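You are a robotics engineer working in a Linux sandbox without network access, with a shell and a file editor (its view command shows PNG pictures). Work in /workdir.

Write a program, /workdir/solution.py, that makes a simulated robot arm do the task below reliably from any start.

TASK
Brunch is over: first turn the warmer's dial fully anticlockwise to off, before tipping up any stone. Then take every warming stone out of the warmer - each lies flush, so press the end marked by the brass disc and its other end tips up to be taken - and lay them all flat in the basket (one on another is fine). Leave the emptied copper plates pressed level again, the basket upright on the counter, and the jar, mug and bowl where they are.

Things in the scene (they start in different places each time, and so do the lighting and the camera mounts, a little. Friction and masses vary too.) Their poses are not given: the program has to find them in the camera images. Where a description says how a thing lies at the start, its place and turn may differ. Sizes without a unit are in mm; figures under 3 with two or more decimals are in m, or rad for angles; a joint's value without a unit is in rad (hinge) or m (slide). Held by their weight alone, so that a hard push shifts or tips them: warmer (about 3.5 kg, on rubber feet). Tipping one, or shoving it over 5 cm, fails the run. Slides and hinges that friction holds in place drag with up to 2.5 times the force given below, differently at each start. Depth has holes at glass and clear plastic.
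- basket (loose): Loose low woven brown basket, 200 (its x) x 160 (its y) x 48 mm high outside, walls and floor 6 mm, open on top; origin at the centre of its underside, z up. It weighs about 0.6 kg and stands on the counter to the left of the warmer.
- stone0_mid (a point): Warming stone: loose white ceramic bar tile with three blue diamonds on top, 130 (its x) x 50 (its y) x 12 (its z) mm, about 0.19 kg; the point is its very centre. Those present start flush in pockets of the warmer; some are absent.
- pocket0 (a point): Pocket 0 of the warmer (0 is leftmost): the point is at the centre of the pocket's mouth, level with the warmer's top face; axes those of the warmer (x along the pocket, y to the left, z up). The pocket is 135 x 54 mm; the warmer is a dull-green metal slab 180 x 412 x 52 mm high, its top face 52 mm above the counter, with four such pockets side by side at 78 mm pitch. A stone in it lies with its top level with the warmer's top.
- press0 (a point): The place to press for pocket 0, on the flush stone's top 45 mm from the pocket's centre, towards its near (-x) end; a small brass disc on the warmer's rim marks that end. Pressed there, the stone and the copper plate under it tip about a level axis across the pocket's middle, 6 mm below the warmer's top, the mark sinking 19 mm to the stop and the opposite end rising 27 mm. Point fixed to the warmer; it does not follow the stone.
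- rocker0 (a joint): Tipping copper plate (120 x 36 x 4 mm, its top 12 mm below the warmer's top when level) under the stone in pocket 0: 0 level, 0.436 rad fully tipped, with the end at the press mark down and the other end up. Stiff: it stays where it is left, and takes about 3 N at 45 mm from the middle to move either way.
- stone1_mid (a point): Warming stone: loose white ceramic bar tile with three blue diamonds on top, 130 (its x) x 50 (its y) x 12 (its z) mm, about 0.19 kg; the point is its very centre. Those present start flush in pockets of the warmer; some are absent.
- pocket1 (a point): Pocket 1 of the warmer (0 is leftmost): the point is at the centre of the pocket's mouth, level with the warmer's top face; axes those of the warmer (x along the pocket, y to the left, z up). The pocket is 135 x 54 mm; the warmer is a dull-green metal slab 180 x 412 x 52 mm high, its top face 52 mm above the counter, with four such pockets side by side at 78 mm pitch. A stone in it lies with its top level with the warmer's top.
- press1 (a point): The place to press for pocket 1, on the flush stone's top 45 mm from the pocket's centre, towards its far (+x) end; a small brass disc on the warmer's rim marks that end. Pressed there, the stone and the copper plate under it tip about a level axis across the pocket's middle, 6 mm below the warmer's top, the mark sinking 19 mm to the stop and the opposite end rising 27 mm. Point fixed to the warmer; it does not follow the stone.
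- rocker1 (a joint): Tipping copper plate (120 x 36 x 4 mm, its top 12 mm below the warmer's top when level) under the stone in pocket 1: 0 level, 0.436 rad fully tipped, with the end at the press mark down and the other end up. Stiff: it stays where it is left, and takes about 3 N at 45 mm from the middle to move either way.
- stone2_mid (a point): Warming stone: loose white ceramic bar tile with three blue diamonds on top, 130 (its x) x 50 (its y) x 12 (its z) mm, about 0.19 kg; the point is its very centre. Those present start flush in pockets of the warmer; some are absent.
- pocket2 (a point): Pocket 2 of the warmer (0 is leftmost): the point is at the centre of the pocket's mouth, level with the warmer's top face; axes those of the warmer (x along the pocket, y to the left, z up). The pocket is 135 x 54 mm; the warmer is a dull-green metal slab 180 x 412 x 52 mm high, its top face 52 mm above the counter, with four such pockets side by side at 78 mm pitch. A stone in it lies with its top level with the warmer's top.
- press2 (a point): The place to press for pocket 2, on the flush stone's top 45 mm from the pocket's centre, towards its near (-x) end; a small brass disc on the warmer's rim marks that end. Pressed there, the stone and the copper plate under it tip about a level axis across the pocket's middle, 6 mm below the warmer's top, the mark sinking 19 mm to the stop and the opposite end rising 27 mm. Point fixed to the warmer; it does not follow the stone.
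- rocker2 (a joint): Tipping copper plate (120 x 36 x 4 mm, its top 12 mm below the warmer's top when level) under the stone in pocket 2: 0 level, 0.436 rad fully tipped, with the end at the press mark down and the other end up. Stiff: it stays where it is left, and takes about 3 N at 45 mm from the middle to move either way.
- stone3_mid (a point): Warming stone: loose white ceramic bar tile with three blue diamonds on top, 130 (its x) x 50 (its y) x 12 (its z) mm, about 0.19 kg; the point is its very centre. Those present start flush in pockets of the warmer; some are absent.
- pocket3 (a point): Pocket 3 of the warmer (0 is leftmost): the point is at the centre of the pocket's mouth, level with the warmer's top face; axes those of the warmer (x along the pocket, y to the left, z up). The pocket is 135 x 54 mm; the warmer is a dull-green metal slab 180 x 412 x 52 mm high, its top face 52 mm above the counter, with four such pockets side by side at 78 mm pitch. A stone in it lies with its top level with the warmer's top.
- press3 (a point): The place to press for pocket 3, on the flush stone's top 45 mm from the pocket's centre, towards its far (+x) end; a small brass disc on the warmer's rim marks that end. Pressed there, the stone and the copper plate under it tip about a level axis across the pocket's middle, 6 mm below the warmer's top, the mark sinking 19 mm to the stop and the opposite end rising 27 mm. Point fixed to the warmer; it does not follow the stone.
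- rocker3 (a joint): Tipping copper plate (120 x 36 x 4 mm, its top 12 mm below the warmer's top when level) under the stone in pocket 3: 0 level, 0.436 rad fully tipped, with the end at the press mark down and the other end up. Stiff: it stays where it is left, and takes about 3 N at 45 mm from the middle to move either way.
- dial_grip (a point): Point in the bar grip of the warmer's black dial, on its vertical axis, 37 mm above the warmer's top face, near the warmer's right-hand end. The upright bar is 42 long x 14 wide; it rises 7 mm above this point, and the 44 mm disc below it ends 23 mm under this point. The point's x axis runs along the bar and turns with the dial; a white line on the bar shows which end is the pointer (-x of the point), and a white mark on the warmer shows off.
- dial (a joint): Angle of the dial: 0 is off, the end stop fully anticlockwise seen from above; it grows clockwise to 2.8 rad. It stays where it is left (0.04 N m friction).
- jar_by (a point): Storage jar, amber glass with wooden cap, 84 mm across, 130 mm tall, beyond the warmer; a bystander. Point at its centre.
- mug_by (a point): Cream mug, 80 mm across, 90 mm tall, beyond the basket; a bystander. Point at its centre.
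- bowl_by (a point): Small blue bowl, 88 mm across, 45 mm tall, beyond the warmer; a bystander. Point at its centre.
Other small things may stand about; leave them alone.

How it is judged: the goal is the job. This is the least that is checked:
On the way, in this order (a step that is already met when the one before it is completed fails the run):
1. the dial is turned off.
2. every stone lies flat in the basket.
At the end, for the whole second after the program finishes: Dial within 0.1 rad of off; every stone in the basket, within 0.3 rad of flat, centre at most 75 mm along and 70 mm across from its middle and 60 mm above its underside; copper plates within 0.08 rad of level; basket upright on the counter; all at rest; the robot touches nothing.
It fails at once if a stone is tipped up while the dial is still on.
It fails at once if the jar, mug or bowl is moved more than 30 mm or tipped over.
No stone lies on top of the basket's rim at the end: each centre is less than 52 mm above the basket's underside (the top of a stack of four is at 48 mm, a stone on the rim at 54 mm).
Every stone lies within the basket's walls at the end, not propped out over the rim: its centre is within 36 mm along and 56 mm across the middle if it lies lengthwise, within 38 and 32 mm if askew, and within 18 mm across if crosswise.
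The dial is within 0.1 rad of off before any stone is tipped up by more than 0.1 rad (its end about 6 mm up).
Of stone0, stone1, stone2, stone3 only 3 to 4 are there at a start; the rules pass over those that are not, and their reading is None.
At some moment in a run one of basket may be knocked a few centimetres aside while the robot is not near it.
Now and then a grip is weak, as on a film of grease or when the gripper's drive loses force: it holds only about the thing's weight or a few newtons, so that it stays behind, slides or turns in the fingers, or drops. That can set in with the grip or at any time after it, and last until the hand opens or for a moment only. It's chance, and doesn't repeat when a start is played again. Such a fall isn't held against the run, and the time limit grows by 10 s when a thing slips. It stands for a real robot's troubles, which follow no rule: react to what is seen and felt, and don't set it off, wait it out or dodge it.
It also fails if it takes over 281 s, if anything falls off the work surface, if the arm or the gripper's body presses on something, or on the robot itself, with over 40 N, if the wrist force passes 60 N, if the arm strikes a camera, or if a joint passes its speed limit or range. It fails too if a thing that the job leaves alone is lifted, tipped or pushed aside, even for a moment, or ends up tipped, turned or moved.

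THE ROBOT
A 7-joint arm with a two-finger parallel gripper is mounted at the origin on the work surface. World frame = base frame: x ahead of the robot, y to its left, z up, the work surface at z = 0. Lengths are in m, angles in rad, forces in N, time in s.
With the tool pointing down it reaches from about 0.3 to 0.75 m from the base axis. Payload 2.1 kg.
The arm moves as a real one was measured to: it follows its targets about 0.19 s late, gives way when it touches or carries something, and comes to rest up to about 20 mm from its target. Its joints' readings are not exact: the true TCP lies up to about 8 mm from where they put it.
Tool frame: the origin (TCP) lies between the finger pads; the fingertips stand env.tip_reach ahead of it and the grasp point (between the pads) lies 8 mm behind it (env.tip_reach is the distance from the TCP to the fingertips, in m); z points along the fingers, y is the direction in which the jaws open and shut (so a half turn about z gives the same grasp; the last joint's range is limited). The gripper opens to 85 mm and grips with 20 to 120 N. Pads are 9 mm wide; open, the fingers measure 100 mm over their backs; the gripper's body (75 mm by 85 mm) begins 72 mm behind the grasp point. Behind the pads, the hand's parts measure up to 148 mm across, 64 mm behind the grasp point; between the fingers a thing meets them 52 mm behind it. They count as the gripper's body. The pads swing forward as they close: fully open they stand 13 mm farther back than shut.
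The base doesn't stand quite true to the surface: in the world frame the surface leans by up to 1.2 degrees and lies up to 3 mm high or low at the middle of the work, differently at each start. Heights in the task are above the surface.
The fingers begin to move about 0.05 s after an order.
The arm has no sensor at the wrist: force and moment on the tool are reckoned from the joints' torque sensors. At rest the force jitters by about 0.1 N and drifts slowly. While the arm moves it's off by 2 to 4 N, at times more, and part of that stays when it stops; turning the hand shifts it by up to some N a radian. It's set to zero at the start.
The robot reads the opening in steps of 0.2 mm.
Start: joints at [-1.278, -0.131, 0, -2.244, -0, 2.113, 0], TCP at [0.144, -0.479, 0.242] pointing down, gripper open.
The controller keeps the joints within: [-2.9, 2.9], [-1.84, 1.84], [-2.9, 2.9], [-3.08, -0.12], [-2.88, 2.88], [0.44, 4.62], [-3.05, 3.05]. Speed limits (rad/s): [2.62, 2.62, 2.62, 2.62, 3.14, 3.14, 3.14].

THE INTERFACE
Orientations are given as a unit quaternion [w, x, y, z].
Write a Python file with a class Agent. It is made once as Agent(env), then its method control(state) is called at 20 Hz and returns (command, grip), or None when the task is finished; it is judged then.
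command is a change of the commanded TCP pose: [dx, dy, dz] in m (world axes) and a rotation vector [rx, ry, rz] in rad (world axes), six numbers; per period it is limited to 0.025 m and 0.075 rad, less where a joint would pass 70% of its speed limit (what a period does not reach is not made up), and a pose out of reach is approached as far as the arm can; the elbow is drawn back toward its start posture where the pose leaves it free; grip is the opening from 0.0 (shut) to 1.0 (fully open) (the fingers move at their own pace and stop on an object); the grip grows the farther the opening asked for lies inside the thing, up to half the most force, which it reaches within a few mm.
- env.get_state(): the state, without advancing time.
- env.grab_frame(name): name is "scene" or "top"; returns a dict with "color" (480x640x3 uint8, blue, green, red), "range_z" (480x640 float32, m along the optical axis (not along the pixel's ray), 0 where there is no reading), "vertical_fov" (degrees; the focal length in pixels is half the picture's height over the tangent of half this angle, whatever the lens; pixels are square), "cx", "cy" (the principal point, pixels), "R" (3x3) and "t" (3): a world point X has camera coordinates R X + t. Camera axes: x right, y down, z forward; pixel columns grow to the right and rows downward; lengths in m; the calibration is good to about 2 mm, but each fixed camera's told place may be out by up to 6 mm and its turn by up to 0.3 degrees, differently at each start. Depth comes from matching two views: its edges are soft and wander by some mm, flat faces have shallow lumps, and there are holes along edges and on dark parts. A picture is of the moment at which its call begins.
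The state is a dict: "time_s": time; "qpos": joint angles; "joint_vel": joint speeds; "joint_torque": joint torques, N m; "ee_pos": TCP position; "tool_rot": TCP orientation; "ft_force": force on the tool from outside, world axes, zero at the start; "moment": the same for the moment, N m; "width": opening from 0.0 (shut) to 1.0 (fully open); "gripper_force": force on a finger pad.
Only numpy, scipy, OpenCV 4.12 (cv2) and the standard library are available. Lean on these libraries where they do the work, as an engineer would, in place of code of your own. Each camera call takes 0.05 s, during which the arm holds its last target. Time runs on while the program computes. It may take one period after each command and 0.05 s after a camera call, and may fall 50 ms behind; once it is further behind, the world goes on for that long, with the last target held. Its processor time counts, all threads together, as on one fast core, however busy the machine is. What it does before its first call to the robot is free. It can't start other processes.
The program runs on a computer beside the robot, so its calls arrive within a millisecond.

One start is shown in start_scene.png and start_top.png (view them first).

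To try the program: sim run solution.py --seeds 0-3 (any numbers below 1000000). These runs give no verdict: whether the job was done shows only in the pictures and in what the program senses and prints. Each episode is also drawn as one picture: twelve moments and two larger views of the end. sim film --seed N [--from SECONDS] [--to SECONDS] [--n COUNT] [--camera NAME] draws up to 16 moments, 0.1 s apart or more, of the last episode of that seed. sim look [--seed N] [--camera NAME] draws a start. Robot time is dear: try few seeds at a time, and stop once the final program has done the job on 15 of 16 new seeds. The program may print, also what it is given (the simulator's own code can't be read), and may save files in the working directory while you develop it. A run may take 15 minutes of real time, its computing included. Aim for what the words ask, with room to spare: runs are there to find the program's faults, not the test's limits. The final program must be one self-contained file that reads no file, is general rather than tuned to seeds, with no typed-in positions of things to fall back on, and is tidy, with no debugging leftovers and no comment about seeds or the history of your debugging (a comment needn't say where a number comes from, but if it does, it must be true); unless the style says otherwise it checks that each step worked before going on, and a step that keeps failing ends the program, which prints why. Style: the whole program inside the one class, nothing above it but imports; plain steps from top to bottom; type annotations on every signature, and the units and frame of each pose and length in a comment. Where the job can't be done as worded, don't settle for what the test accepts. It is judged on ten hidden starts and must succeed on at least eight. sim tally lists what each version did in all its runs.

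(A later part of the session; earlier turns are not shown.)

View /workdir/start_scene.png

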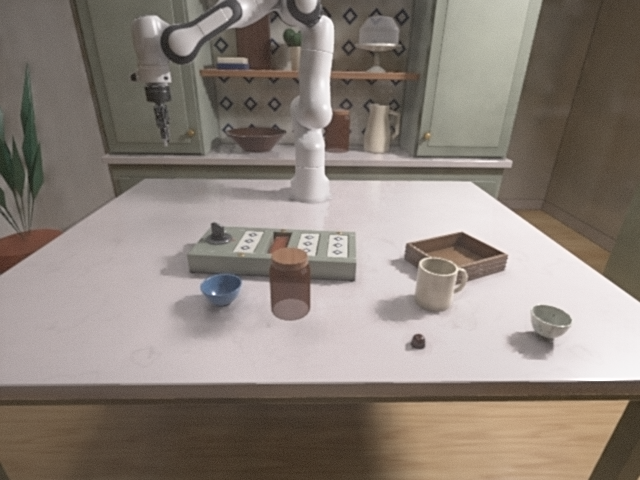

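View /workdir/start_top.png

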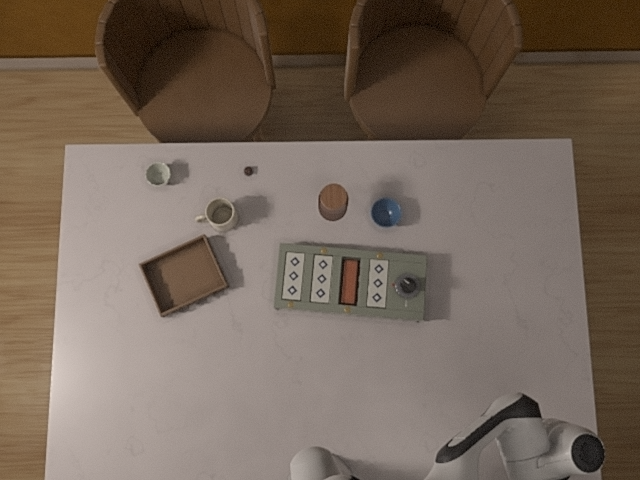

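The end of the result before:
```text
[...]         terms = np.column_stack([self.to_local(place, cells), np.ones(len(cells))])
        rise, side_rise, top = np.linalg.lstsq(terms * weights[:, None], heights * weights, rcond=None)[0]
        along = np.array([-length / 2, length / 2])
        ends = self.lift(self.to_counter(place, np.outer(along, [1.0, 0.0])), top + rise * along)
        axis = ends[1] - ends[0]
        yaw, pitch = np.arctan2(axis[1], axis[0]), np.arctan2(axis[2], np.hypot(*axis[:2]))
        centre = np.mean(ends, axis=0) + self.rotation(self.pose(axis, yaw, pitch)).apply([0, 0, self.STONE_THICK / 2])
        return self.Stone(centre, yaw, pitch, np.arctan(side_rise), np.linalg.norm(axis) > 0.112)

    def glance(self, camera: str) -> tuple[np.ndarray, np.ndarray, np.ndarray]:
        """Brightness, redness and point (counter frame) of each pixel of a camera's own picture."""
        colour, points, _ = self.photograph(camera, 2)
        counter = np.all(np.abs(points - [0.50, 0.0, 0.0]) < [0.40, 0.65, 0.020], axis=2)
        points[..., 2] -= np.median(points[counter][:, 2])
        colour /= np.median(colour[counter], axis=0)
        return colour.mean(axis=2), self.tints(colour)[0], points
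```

```bash
cd /workdir/dev; python3 - <<'E'
from ed import edit
edit([
("from typing import Any","from operator import itemgetter\nfrom typing import Any"),
("    Every position is in this frame unless its comment names another.\n","    Every position, place, pose and direction is in this frame unless its comment names another.\n"),
("    def __init__(","    def control(",'''    def __init__(self, env: Any) -> None:
        self.env = env
        self.steps = self.do_job()
        self.state: dict[str, Any] = {}
        self.attempt = 0  # how often the present step has failed
        # Calibration.
        self.level = Rotation.identity()  # turns counter axes into world axes
        self.counter_origin = np.zeros(3)  # m, world frame
        self.hand_error = np.zeros(3)  # m, counter frame: where the joints put the hand less where it is
        self.top_slope = 0.0  # felt rise of the warmer's top per length toward its left end
        self.basket_error = np.zeros(2)  # m, counter frame: where stones come to lie less where they were aimed
        # The hand.
        self.target = np.zeros(6)  # m and rad, counter frame: the pose last asked for
        self.recent_targets: deque[np.ndarray] = deque(maxlen=5)  # spans the arm's lag
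        self.trim = np.zeros(6)  # m and rad, counter axes: commanded on top of the target, to overcome sticking
        self.opening = self.FULL_OPENING  # m, asked of the jaws
        self.park = np.zeros(3)  # m, counter frame: where the fingertips start, out of the cameras' way
        self.held_centre = np.zeros(3)  # m, hand frame: the centre of the stone in the jaws
        self.held_pitch = 0.0  # rad: its pitch against the hand's x axis
        # The plan view and its layers.
        columns, rows = np.meshgrid(np.arange(self.PLAN_SIZE[0]), np.arange(self.PLAN_SIZE[1]))
        self.grid = np.dstack([columns, rows]) * self.CELL + self.PLAN_CORNER  # m, counter frame: xy of each cell
        self.eye = np.zeros(3)  # m, counter frame: the top camera
        self.height = self.lumps = np.zeros(rows.shape, np.float32)  # m above the counter; its lasting error
        self.brightness = self.redness = self.greenness = np.zeros(rows.shape, np.float32)
        self.clutter = self.brown_clutter = np.zeros(rows.shape, bool)  # cells that show things to leave alone
        self.stone_mask = np.zeros(rows.shape, np.uint8)
        self.shapes, self.templates = self.make_stone_templates()
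        # What was last seen.
        self.last_redness: dict[str, np.ndarray] = {}  # of each camera's own picture
        self.warmer = self.basket = np.zeros(3)  # m and rad, counter frame: places
        self.bystanders = np.zeros((0, 3))  # m, counter frame: points on top of the things to leave alone
        self.stones: list[Agent.Stone] = []
        self.stone_count = 0

'''),
("                yield from self.insist(\"moving a stone\", self.move_stone, tries=7)\n","""                yield from self.insist("moving a stone", self.move_stone, tries=7)
            elif abs(self.read_dial()) > 0.3:  # a falling stone can turn it
                yield from self.insist("turning the dial off", self.turn_dial_off)
"""),
("        for self.attempt in range(tries):\n            try:","        last_reason = \"\"\n        for attempt in range(tries):\n            self.attempt = attempt\n            try:"),
('"""Touches the near side, right end and top by the dial,','"""Touches the top, near side and right end by the dial,'),
("self.WARMER_TOP + 0.030  # m\n","self.WARMER_TOP + 0.030  # m: run-up and heights\n"),
("        probes = (  # fingertips at contact and direction of approach, warmer frame","        probes = (  # m, warmer frame: the fingertips at contact, and the direction of approach"),
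("            start = self.on_warmer(*(contact - gap * inward))\n","            start = self.on_warmer(*(contact - gap * inward))  # m, counter frame\n"),
("@ direction\n            yield from self.move(self.pose(self.tip() - 0.016","@ direction  # m along the direction\n            yield from self.move(self.pose(self.tip() - 0.016"),
("self.WARMER_TOP + 0.016)\n","self.WARMER_TOP + 0.016)  # m, counter frame\n"),
("        grip = self.on_warmer(*self.DIAL_XY","        self.opening = 0.050\n",'''        grip = self.on_warmer(*self.DIAL_XY, self.DIAL_TOP - 0.020)  # m, counter frame
        above = grip + [0.0, 0.0, 0.035]  # m, counter frame
        bearing = np.arctan2(grip[1], grip[0])  # rad; the last joint reads this less the hand's yaw
        off_yaw = bearing + 2.7 - (bearing - self.warmer[2] + 2.7) % np.pi  # rad; leaves that joint the most room
        start_yaw = max(off_yaw - self.read_dial(), bearing - 2.85)  # rad; closing squares up a bar that is askew
'''),
("        aim = yield from self.lay_in_basket()\n        basket_before = self.basket\n","        aim = yield from self.lay_in_basket()  # m, counter frame\n        basket_before = self.basket\n"),
("miss = laid.centre - aim\n","miss = laid.centre - aim  # m, counter axes\n"),
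("self.PRESS_X, 0.012)\n","self.PRESS_X, 0.012)  # m\n"),
("self.PRESS_X, 0.024)\n","self.PRESS_X, 0.024)  # m\n"),
('''"""Presses down with shut fingers at x (warmer frame), from start above the top; returns the depth reached."""''',
 '''"""Presses down at x (m, warmer frame), from start (m) above the top; returns the depth reached (m)."""'''),
("        top = self.pocket_point(pocket, x, 0.0)\n        above = top + [0.0, 0.0, start]\n","        top = self.pocket_point(pocket, x, 0.0)  # m, counter frame\n        above = top + [0.0, 0.0, start]  # m, counter frame\n"),
("raised * self.GRASP_X, 0.0025)\n","raised * self.GRASP_X, 0.0025)  # m, counter frame\n"),
("-0.009)  # it slides down against the pocket's end","-0.009)  # m, counter frame; it slides to the pocket's end"),
("        options = []\n        for along in (0.0, 0.015, -0.015, 0.030, -0.030, 0.045, -0.045):\n            grip = stone.centre + along * axis - [0.0, 0.0, self.STONE_THICK / 2]\n",
 "        options = []\n        for along in (0.0, 0.015, -0.015, 0.030, -0.030, 0.045, -0.045):  # m from the stone's middle\n            grip = stone.centre + along * axis - [0.0, 0.0, self.STONE_THICK / 2]  # m, counter frame\n"),
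("(0.082, 0.072, 0.064):\n","(0.082, 0.072, 0.064):  # m\n"),
("        if not options or self.attempt == 4:\n","        _, grip, opening = sorted",'''        if not options or self.attempt == 4:
            yield from self.drag_clear(stone, across)
            raise self.Setback("the stone had to be dragged clear to make room for the hand")
'''),
("* max(nearness, 0.0)\n","* max(nearness, 0.0)  # m, counter axes\n"),
("    def drag(","        yield from self.settle(0.003)\n        if (yield from self.feel(self.DOWN, 0.045",'''    def drag_clear(self, stone: Stone, across: np.ndarray) -> Step:
        """Presses on a stone and draws it about 30 mm from a bystander, or else from its more crowded side."""
        sides = [(self.obstacle(stone.centre, side * across, 0.082), -side * across) for side in (-1, 1)]
        direction = max(sides, key=itemgetter(0))[1]
        if self.bystander_room(stone.centre, stone.yaw) <= 0.0:
            offsets = stone.centre[:2] - self.bystanders[:, :2]  # m, counter axes
            nearest = offsets[np.argmin(np.linalg.norm(offsets, axis=1))]
            direction = np.array([*nearest, 0.0]) / np.linalg.norm(nearest)
        self.opening = 0.0
        above = stone.centre + [0.0, 0.0, 0.035]  # m, counter frame
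        yaw = self.handy_yaw(np.arctan2(direction[1], direction[0]), above)  # the hand is thinnest along its x
        yield from self.travel(self.pose(above, yaw))
'''),
('''"""Closes the jaws with the fingertips at grip on a stone of that yaw, pitch and centre, and lifts it."""''',
 '''"""Grips a stone, the fingertips at grip, and lifts it (grip and centre: m, counter frame; opening: m)."""'''),
("* ahead\n","* ahead  # m, counter frame\n"),
("* [1, 0, 1]  # m, hand frame\n        self.held_pitch = pitch - lean  # rad, against the hand's x axis\n","* [1, 0, 1]  # the jaws centre it\n        self.held_pitch = pitch - lean\n"),
("        for _ in range(3):\n            aim, yaw","    def pose_to_lay",'''        for _ in range(3):
            aim, yaw = self.choose_spot()  # m and rad, counter frame
            goal = self.pose_to_lay(aim - [*self.basket_error, 0.0], yaw)  # m and rad, counter frame
            yield from self.travel(self.pose([*goal[:2], self.TRAVEL_HEIGHT], goal[5], goal[4]))
            yield from self.check_not_hanging()
            if self.basket_has_moved():
                print(f"The basket has moved by {self.state['time_s']:.0f} s")
            else:
                yield from self.settle(0.005, 0.020)
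                if not (yield from self.feel(self.DOWN, self.tip()[2] - goal[2] - 0.035, speed=0.07, force=9.0)):
                    self.check_held()
                    yield from self.feel(self.DOWN, self.tip()[2] - goal[2] + 0.008, force=7.0)
                yield from self.ease_off()
                if self.tip()[2] < goal[2] + 0.016:
                    yield from self.set_jaws(self.RELEASE_OPENING)
                    return aim
                print(f"The stone met something too high up at {self.state['time_s']:.0f} s")
                yield from self.rise(self.TRAVEL_HEIGHT)
                yield from self.check_not_hanging()
            yield from self.step_back_and_look()
        yield from self.lay_on_counter(self.held_pitch)
        raise self.Setback("there was no way down into the basket, so the stone was laid on the counter")

    def check_not_hanging(self) -> Step:
        """Looks at the held stone; one that hangs too steeply for the basket is put down, to be gripped afresh."""
        yield from self.hold(0.3)
        self.check_held()
        seen_pitch = self.see_held_pitch() - self.hand_pitch()  # rad, against the hand's x axis
        if abs(seen_pitch - self.held_pitch) > 0.28 or abs(self.held_pitch) > 0.35:
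            yield from self.lay_on_counter(seen_pitch)
            raise self.Setback(f"the stone hung at {seen_pitch:.2f} rad in the fingers and was laid on the counter")

'''),
('''"""The pose that holds the stone level at that centre and yaw, whichever way round is handier."""''','''"""The pose that holds the stone level at centre (m, counter frame) and yaw, the handier way round."""'''),
("        spot = self.free_spot()\n","        spot = self.free_spot()  # m, counter frame\n"),
("np.cos(held_pitch + lean)) * toward_low\n","np.cos(held_pitch + lean)) * toward_low  # m, counter frame\n"),
("np.cos(slope) * toward_low\n","np.cos(slope) * toward_low  # m, counter frame\n"),
("np.sin(angle) * self.DOWN)\n","np.sin(angle) * self.DOWN)  # m, counter frame\n"),
("    def check_held(self) -> None:\n",'    def check_held(self) -> None:\n        """The jaws must read a stone\'s width, squeezed hard or hardly at all, and no more."""\n'),
("something of that width.","something of that width (m)."),
("    def pocket_of(self, stone: Stone) -> int | None:\n        x, y = self.to_local(self.warmer, stone.centre[:2])\n",'    def pocket_of(self, stone: Stone) -> int | None:\n        """The pocket in which a stone sits, flush or tipped."""\n        x, y = self.to_local(self.warmer, stone.centre[:2])  # m, warmer frame\n'),
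("    def lies_in_basket(self, stone: Stone) -> bool:\n",'    def lies_in_basket(self, stone: Stone) -> bool:\n        """Whether a stone lies flat within the basket\'s walls."""\n'),
("        return flat and stone.centre[2] < 0.056 and self.wall_room(stone.centre, stone.yaw, 0.0) > -0.006\n",
 "        doubt = 0.006 if stone.centre[2] < 0.040 else 0.001  # m; only a high stone can overlap the rim\n        return flat and stone.centre[2] < 0.056 and self.wall_room(stone.centre, stone.yaw, 0.0) > -doubt\n"),
('"""Least distance from the open hand, with its fingertips at grip, to the things that must be left alone."""','"""Least distance (m) from the open hand, its fingertips at grip (m, counter frame), to a bystander."""'),
('"""How far above grip things stand where the finger on that side comes down and closes."""','"""How far (m) above grip (m, counter frame) things stand where the finger on that side comes and closes."""'),
('"""Least distance to the basket\'s walls from a level stone and from fingers finger_span to each side."""','"""Least distance (m) to the walls from a level stone (m, counter frame) and fingers finger_span (m) out."""'),
("[0.040, finger_span]])\n","[0.040, finger_span]])  # m, stone's frame\n"),
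("np.array([*centre[:2], yaw]), outline))\n","np.array([*centre[:2], yaw]), outline))  # m, basket frame\n"),
('''        """Centre and yaw for the next stone: squarely on a topmost one, or on the floor if that leaves more room."""
        pile = [stone for stone in self.stones if stone.whole and self.lies_in_basket(stone)]
        on_floor = self.BASKET_WALL + self.STONE_THICK / 2
''','''        """Centre (m, counter frame) and yaw for the next stone: on a topmost one, or on the floor if short of room."""
        pile = [stone for stone in self.stones if self.lies_in_basket(stone)]
        on_floor = self.BASKET_WALL + self.STONE_THICK / 2  # m above the counter
'''),
("# m, with the fingers","# m, stone's frame"),
('"""A point of bare counter in easy reach with room all round it, near the hand."""','"""A point of bare counter (m, counter frame) in easy reach with room all round it, near the hand."""'),
("        self.clutter = self.brown_clutter = np.zeros(self.grid.shape[:2], bool)\n        self.lumps = np.zeros(self.grid.shape[:2], np.float32)\n        self.look(12)\n",
 "        self.renew_plan(2)\n        self.warmer = self.find_slab()\n        self.look(12)\n"),
("self.height[solid])  # m, points on their tops\n","self.height[solid])\n"),
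("        points = points[::4, ::4].reshape(-1, 3)\n","        points = points[::4, ::4].reshape(-1, 3)  # m, world frame, as the counter frame is not set yet\n"),
('"""Averages some frames. Returns colour, each pixel\'s point (counter frame, NaN in holes) and the last frame."""','"""Averages some frames. Returns colour, each pixel\'s point (m, counter frame, NaN in holes) and the camera."""'),
('''        """Renews the plan view and finds the warmer, basket and stones in it."""
        self.last_redness = {camera: self.glance(camera)[1] for camera in ("top", "scene")}
''','''        """Finds the warmer, basket and stones afresh. A basket that is sliding blurs, so it may take a few tries."""
        for _ in range(5):
            self.last_redness = {camera: self.glance(camera)[1] for camera in ("top", "scene")}
            self.renew_plan(frames)
            self.warmer = self.find_discs()
            basket = self.find_basket()
            if basket is not None:
                self.basket = basket
                self.stones = self.find_stones()
                return
        raise RuntimeError("the basket was not found")

    def renew_plan(self, frames: int) -> None:
        """Fills the plan view's layers from that many frames of the top camera."""
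'''),
("*warp) - self.lumps  # m above the counter\n","*warp) - self.lumps\n"),
("        self.warmer = self.find_warmer()\n        self.basket = self.find_basket()\n        self.stones = self.find_stones()\n",""),
("    def find_warmer(","        discs = np.column_stack",'''    def find_slab(self) -> np.ndarray:
        """The warmer's rough place, from the outline of the largest raised face."""
        slab = ((self.height > 0.034) & (self.height < 0.110)).astype(np.uint8)
        cv2.drawContours(slab, cv2.findContours(slab, cv2.RETR_EXTERNAL, cv2.CHAIN_APPROX_SIMPLE)[0], -1, 1, cv2.FILLED)
        slab = cv2.morphologyEx(slab, cv2.MORPH_OPEN, cv2.getStructuringElement(cv2.MORPH_ELLIPSE, (21, 21)))
        for outline in cv2.findContours(slab, cv2.RETR_EXTERNAL, cv2.CHAIN_APPROX_SIMPLE)[0]:
            place, size = self.fit_box(outline)
            if np.all(np.abs(size[::-1] - 2 * self.WARMER_HALF) < 0.040):
                return np.array([*place[:2], place[2] % np.pi - np.pi / 2])
        raise RuntimeError("the warmer was not found")

    def find_discs(self) -> np.ndarray:
        """The warmer's exact place, from the brass discs near where they were last thought to be."""
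        place = self.warmer
'''),
("from the outline of the largest raised face","from the outline of a raised face of its size"),
("        for radius in (0.016, 0.010, 0.008, 0.008):\n            local = self.to_local(place, cells)\n","        for radius in (0.016, 0.010, 0.008, 0.008):  # m\n            local = self.to_local(place, cells)  # m, warmer frame\n"),
("near[i].sum() > 1.5","near[i].sum() > 1.0"),
("    def find_basket(self) -> np.ndarray:","    def find_basket(self) -> np.ndarray | None:"),
("                return np.array([*self.to_counter(place, -wall_seen / 2), place[2]])\n        raise RuntimeError(\"the basket was not found\")","                return np.array([*self.to_counter(place, -wall_seen / 2), place[2]])\n        return None"),
("self.eye[:2]) * shrink\n","self.eye[:2]) * shrink  # m, basket frame\n"),
("and [length, width] of the box","and [length, width] (m) of the box"),
("axis=2)  # m, on the bar","axis=2)  # m, bar's frame"),
("        centre = self.to_counter(self.warmer, self.DIAL_XY)\n","        centre = self.to_counter(self.warmer, self.DIAL_XY)  # m, counter frame\n"),
("        scores = np.moveaxis(windows, 0, 2)[rows, columns].reshape(len(rows), self.templates.shape[1]) @ self.templates.T\n",
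 "        patches = np.moveaxis(windows, 0, 2)[rows, columns].reshape(len(rows), self.templates.shape[1])\n        scores = patches @ self.templates.T\n"),
("from its place and length in the plan","from its place and length (m) in the plan"),
("top + rise * along)\n","top + rise * along)  # m, counter frame\n"),
("and point (counter frame) of each","and point (m, counter frame) of each"),
("        offsets = points[(np.abs(redness) < 0.2) & (brightness > 0.4) & (points[..., 2] > 0.06)] - self.tip()\n","        pale = (np.abs(redness) < 0.2) & (brightness > 0.4) & (points[..., 2] > 0.06)\n        offsets = points[pale] - self.tip()  # m, counter axes\n"),
("inv().apply(offsets)\n","inv().apply(offsets)  # m, hand frame\n"),
('"""The points at the given heights that the plan shows at the xy points seen."""','"""The points at the given heights that the plan shows at the xy points seen (all m, counter frame)."""'),
("the given xy points at the given height.","the given xy points at the given height (m, counter frame)."),
("within a box of the given place and half sizes.","within a box of the given place and half sizes (m)."),
('"""Goes straight up to at least that height, easing off first if the hand was pressing down."""','"""Goes straight up to at least that height (m above the counter)."""'),
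('"""Goes up, swings about the base and comes down to a pose. A long way is crossed at the travel height."""','"""Goes up to height (m above the counter; a long way, the travel height), swings round and down to a pose."""'),
('"""Works the arm\'s sticking joints until the hand is that near to its target, sideways and in height."""','"""Works the arm\'s sticking joints until the hand is that near (m) to its target, sideways and in height."""'),
('"""Creeps along a direction until pushed back with that force; returns whether it was, within distance."""','"""Creeps along a direction at speed (m/s) for up to distance (m); returns whether force (N) stopped it."""'),
("    def hold(self, duration: float) -> Step:\n",'    def hold(self, duration: float) -> Step:\n        """Keeps the command as it is for a duration (s)."""\n'),
("Asks for an opening and","Asks for an opening (m) and"),
("a newly felt error out","a newly felt error (m, counter axes) out"),
('"""Where the shut fingertips are."""','"""Where the shut fingertips are (m, counter frame)."""'),
("    def hand_rotation(self) -> Rotation:\n",'    def hand_rotation(self) -> Rotation:\n        """Turns hand axes into counter axes, as measured."""\n'),
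("    def hand_pitch(self) -> float:\n",'    def hand_pitch(self) -> float:\n        """The measured pitch (rad, counter frame)."""\n'),
("The measured yaw, on","The measured yaw (rad, counter frame), on"),
("    def jaw_gap(self) -> float:\n",'    def jaw_gap(self) -> float:\n        """The measured opening (m)."""\n'),
("How far behind their shut position the fingertips are at an opening:","How far (m) behind their shut position the fingertips are at an opening (m):"),
("point: np.ndarray, wrist_limit: float = 2.4) -> float:","point: np.ndarray) -> float:"),
("<= wrist_limit]","<= 2.4]"),
("that give one grasp at point, the nearest that the last joint allows.","for a grasp at point (m, counter frame), the nearest the wrist allows."),
("pitch: float = 0.0) -> np.ndarray:\n",'pitch: float = 0.0) -> np.ndarray:\n        """The pose with the fingertips at point (m, counter frame)."""\n'),
('"""A point given in the warmer frame."""','"""A point (m) from the warmer frame into the counter frame."""'),
("The point x along a pocket (warmer frame) at a height above the warmer's top as it was felt.","The point (m, counter frame) x along a pocket and height above the top as felt (m, warmer frame)."),
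('"""xy points from the frame of a place','"""xy points (m) from the frame of a place'),
('"""xy points from the counter frame','"""xy points (m) from the counter frame'),
("How far xy points lie outside a box of the given place and half sizes; negative inside.","How far (m) xy points (m, counter frame) lie outside a box of that place and half sizes (m)."),
("\n    @staticmethod\n    def first(option: tuple) -> float:\n        return option[0]\n",""),
])
s=open('/workdir/solution.py').read().replace("key=self.first","key=itemgetter(0)")
open('/workdir/solution.py','w').write(s)
E
awk 'length>120{print FILENAME": "FNR}' ../solution.py
sed -i 's/range(4)/range(6)/; /print(/d' grab.py; sed -i 's/^        for n in fr:.*//' grab.py; cat grab.py; cd ..; sim run dev/grab.py --seeds 100-123 | grep -c ran
cd dev; cat > t.py <<'E'
from off import *
import glob
ims=[]
for p in sorted(glob.glob('f_*.pkl'))+sorted(glob.glob('s?.pkl')):
    st,fr=pickle.load(open(p,'rb')); a=Agent(Env(fr)); a.state=st
    try: a.survey()
    except Exception as e: print(p,'FAIL',e); continue
    rough=a.find_slab()-a.warmer
    print(p,a.warmer,'rough',rough,a.basket,'dial',round(a.read_dial(),2),[a.pocket_of(s) for s in a.stones],all(s.whole for s in a.stones),'by',round(a.beyond(a.warmer,a.WARMER_HALF,a.bystanders[:,:2]).min(),3),round(a.beyond(a.basket,a.BASKET_HALF,a.bystanders[:,:2]).min(),3),round(a.bystanders[:,0].min(),2))
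    im=draw(a).copy(); c=a.to_counter(a.warmer,a.DIAL_XY)
    X,Y=np.meshgrid(np.linspace(.04,-.04,120),np.linspace(.04,-.04,120),indexing='ij'); pts=a.to_counter(np.r_[c,a.warmer[2]],np.c_[X.ravel(),Y.ravel()])
    d=np.dstack([np.clip(a.sample(a.brightness,pts,.096).reshape(120,120)*260,0,255)]*3).astype('u1'); g=a.read_dial()
    cv2.line(d,(int(60-35*np.sin(g)),int(60+35*np.cos(g))),(int(60-58*np.sin(g)),int(60+58*np.cos(g))),(0,0,255),2)
    im=cv2.resize(im,None,fx=.5,fy=.5,interpolation=3); im[-120:,-120:]=d; ims.append(im)
cv2.imwrite('a.png',np.vstack([np.hstack(ims[i:i+4]) for i in range(0,24,4)]))
E
python3 t.py
```

View /workdir/dev/a.png

```text
import numpy as np, pickle, time, os, glob
class Agent:
    def __init__(s, env):
        s.env=env
    def control(s, st):
        fr={n:[s.env.grab_frame(n) for _ in range(6)] for n in ('top','scene')}
        k=len(glob.glob('/workdir/dev/f_*.pkl'))
        tag=int(abs(fr['top'][0]['t'][0])*1e7)
        pickle.dump((st,fr),open(f'/workdir/dev/f_{tag}.pkl','wb'))
        return None
24
f_124923.pkl [ 0.546 -0.184 -0.273] rough [0.002 0.004 0.013] [0.519 0.39  2.793] dial 2.02 [2, 1, 0, 3] True by 0.037 0.046 0.67
f_125758.pkl [ 0.64  -0.18  -0.337] rough [-0.001  0.005  0.004] [0.528 0.384 1.736] dial 2.1 [3, 0, 1, 2] True by 0.04 0.025 0.65
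f_131522.pkl [ 0.551 -0.178 -0.057] rough [0.002 0.002 0.003] [0.508 0.345 1.872] dial 2.04 [1, 2, 3, 0] True by 0.027 0.048 0.66
f_136537.pkl FAIL the basket was not found
f_140779.pkl [ 0.636 -0.065 -0.131] rough [-0.     0.001 -0.017] [0.334 0.313 1.066] dial 1.92 [0, 2, 1, 3] True by 0.045 0.259 0.7
f_171513.pkl [ 0.55  -0.223  0.34 ] rough [-0.     0.004 -0.018] [0.471 0.384 2.214] dial 1.78 [0, 1, 3] True by 0.114 0.124 0.69
f_197874.pkl [ 0.548 -0.19  -0.262] rough [0.001 0.001 0.009] [0.426 0.389 0.738] dial 1.76 [3, 0, 1] True by 0.043 0.214 0.68
f_220251.pkl [ 0.569 -0.103 -0.12 ] rough [-0.001  0.003  0.002] [0.434 0.314 2.649] dial 1.8 [0, 2, 3, 1] True by 0.059 0.133 0.7
f_222088.pkl [ 0.53  -0.222 -0.283] rough [ 0.001  0.001 -0.017] [0.553 0.414 2.439] dial 1.72 [2, 0, 3] True by 0.107 0.121 0.69
f_239881.pkl [ 0.44  -0.265 -0.37 ] rough [ 0.001  0.001 -0.007] [0.44  0.238 1.531] dial 1.86 [0, 1, 2, 3] True by 0.093 0.121 0.64
f_294211.pkl [ 0.541 -0.001  0.009] rough [ 0.004 -0.    -0.009] [0.531 0.363 1.54 ] dial 1.84 [0, 1, 2] True by 0.059 0.051 0.66
f_324474.pkl [ 0.5   -0.083 -0.165] rough [0.001 0.003 0.012] [0.483 0.357 2.799] dial 2.0 [1, 3, 2, 0] True by 0.12 0.105 0.68
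f_366675.pkl FAIL the basket was not found
f_368129.pkl [ 0.575 -0.106  0.038] rough [-0.001  0.003  0.003] [0.435 0.441 0.183] dial 1.86 [0, 2, 1, 3] True by 0.025 0.151 0.69
f_38333.pkl [ 0.49  -0.133 -0.058] rough [0.001 0.001 0.034] [0.389 0.458 1.215] dial 2.14 [2, 1, 0, 3] True by 0.115 0.287 0.71
f_414592.pkl [ 0.474 -0.11   0.01 ] rough [-0.002  0.    -0.01 ] [0.505 0.37  1.816] dial 2.16 [0, 1, 3, 2] True by 0.158 0.036 0.64
f_426994.pkl [ 0.584 -0.199 -0.112] rough [-0.002  0.004 -0.005] [0.513 0.475 2.654] dial 1.96 [3, 1, 2, 0] True by 0.057 0.149 0.69
f_446896.pkl [ 0.574 -0.054 -0.014] rough [-0.001  0.002 -0.007] [0.565 0.326 1.633] dial 2.32 [1, 3, 0] True by 0.038 0.039 0.69
f_451470.pkl [ 0.544 -0.137  0.334] rough [ 0.     0.001 -0.001] [0.449 0.36  1.91 ] dial 2.6 [2, 1, 3] True by 0.08 0.076 0.65
f_463497.pkl [ 0.562 -0.126 -0.15 ] rough [0.001 0.002 0.   ] [0.522 0.439 0.546] dial 2.42 [1, 3, 0] True by 0.074 0.116 0.67
f_467628.pkl [ 0.495 -0.249 -0.103] rough [0.001 0.003 0.007] [0.532 0.271 0.652] dial 1.88 [2, 1, 3, 0] True by 0.096 0.034 0.7
f_488065.pkl [ 0.57  -0.176  0.25 ] rough [-0.002  0.001 -0.002] [0.483 0.345 0.675] dial 2.6 [2, 0, 1, 3] True by 0.045 0.084 0.65
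f_520043.pkl [ 0.632 -0.185 -0.226] rough [ 0.002  0.    -0.007] [0.375 0.322 0.774] dial 2.52 [0, 1, 3, 2] True by 0.059 0.129 0.68
f_648037.pkl [ 0.477 -0.172  0.091] rough [ 0.001  0.004 -0.009] [0.523 0.48  1.831] dial 2.06 [3, 1, 2] True by 0.134 0.041 0.65
s0.pkl [ 0.486 -0.107 -0.455] rough [-0.001  0.003 -0.   ] [0.518 0.39  1.571] dial 1.88 [0, 1, 2, 3] True by 0.108 0.07 0.67
s1.pkl [ 0.598 -0.142  0.268] rough [ 0.004  0.004 -0.017] [0.52  0.411 1.544] dial 2.6 [0, 2, 1, 3] True by 0.038 0.06 0.66
s2.pkl [ 0.54  -0.203 -0.555] rough [ 0.001  0.003 -0.002] [0.35  0.394 0.091] dial 1.94 [1, 0, 2, 3] True by 0.062 0.234 0.69
s3.pkl [ 0.512 -0.232  0.033] rough [ 0.001  0.003 -0.02 ] [0.379 0.46  1.784] dial 2.22 [0, 2, 3] True by 0.097 0.161 0.67
s4.pkl [ 0.57  -0.038 -0.176] rough [-0.001  0.004  0.001] [0.447 0.337 2.723] dial 2.46 [0, 1, 3, 2] True by 0.047 0.167 0.7
s5.pkl [ 0.558 -0.147 -0.565] rough [0.002 0.003 0.002] [0.571 0.227 1.67 ] dial 1.9 [0, 1, 3] True by 0.045 0.038 0.7
s6.pkl [ 0.479 -0.069  0.017] rough [0.    0.004 0.   ] [0.353 0.359 2.09 ] dial 2.1 [2, 1, 0] True by 0.126 0.17 0.69
s7.pkl [ 0.638 -0.111 -0.033] rough [-0.001  0.001 -0.016] [0.338 0.289 1.853] dial 1.76 [0, 1, 3] True by 0.031 0.203 0.65
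```

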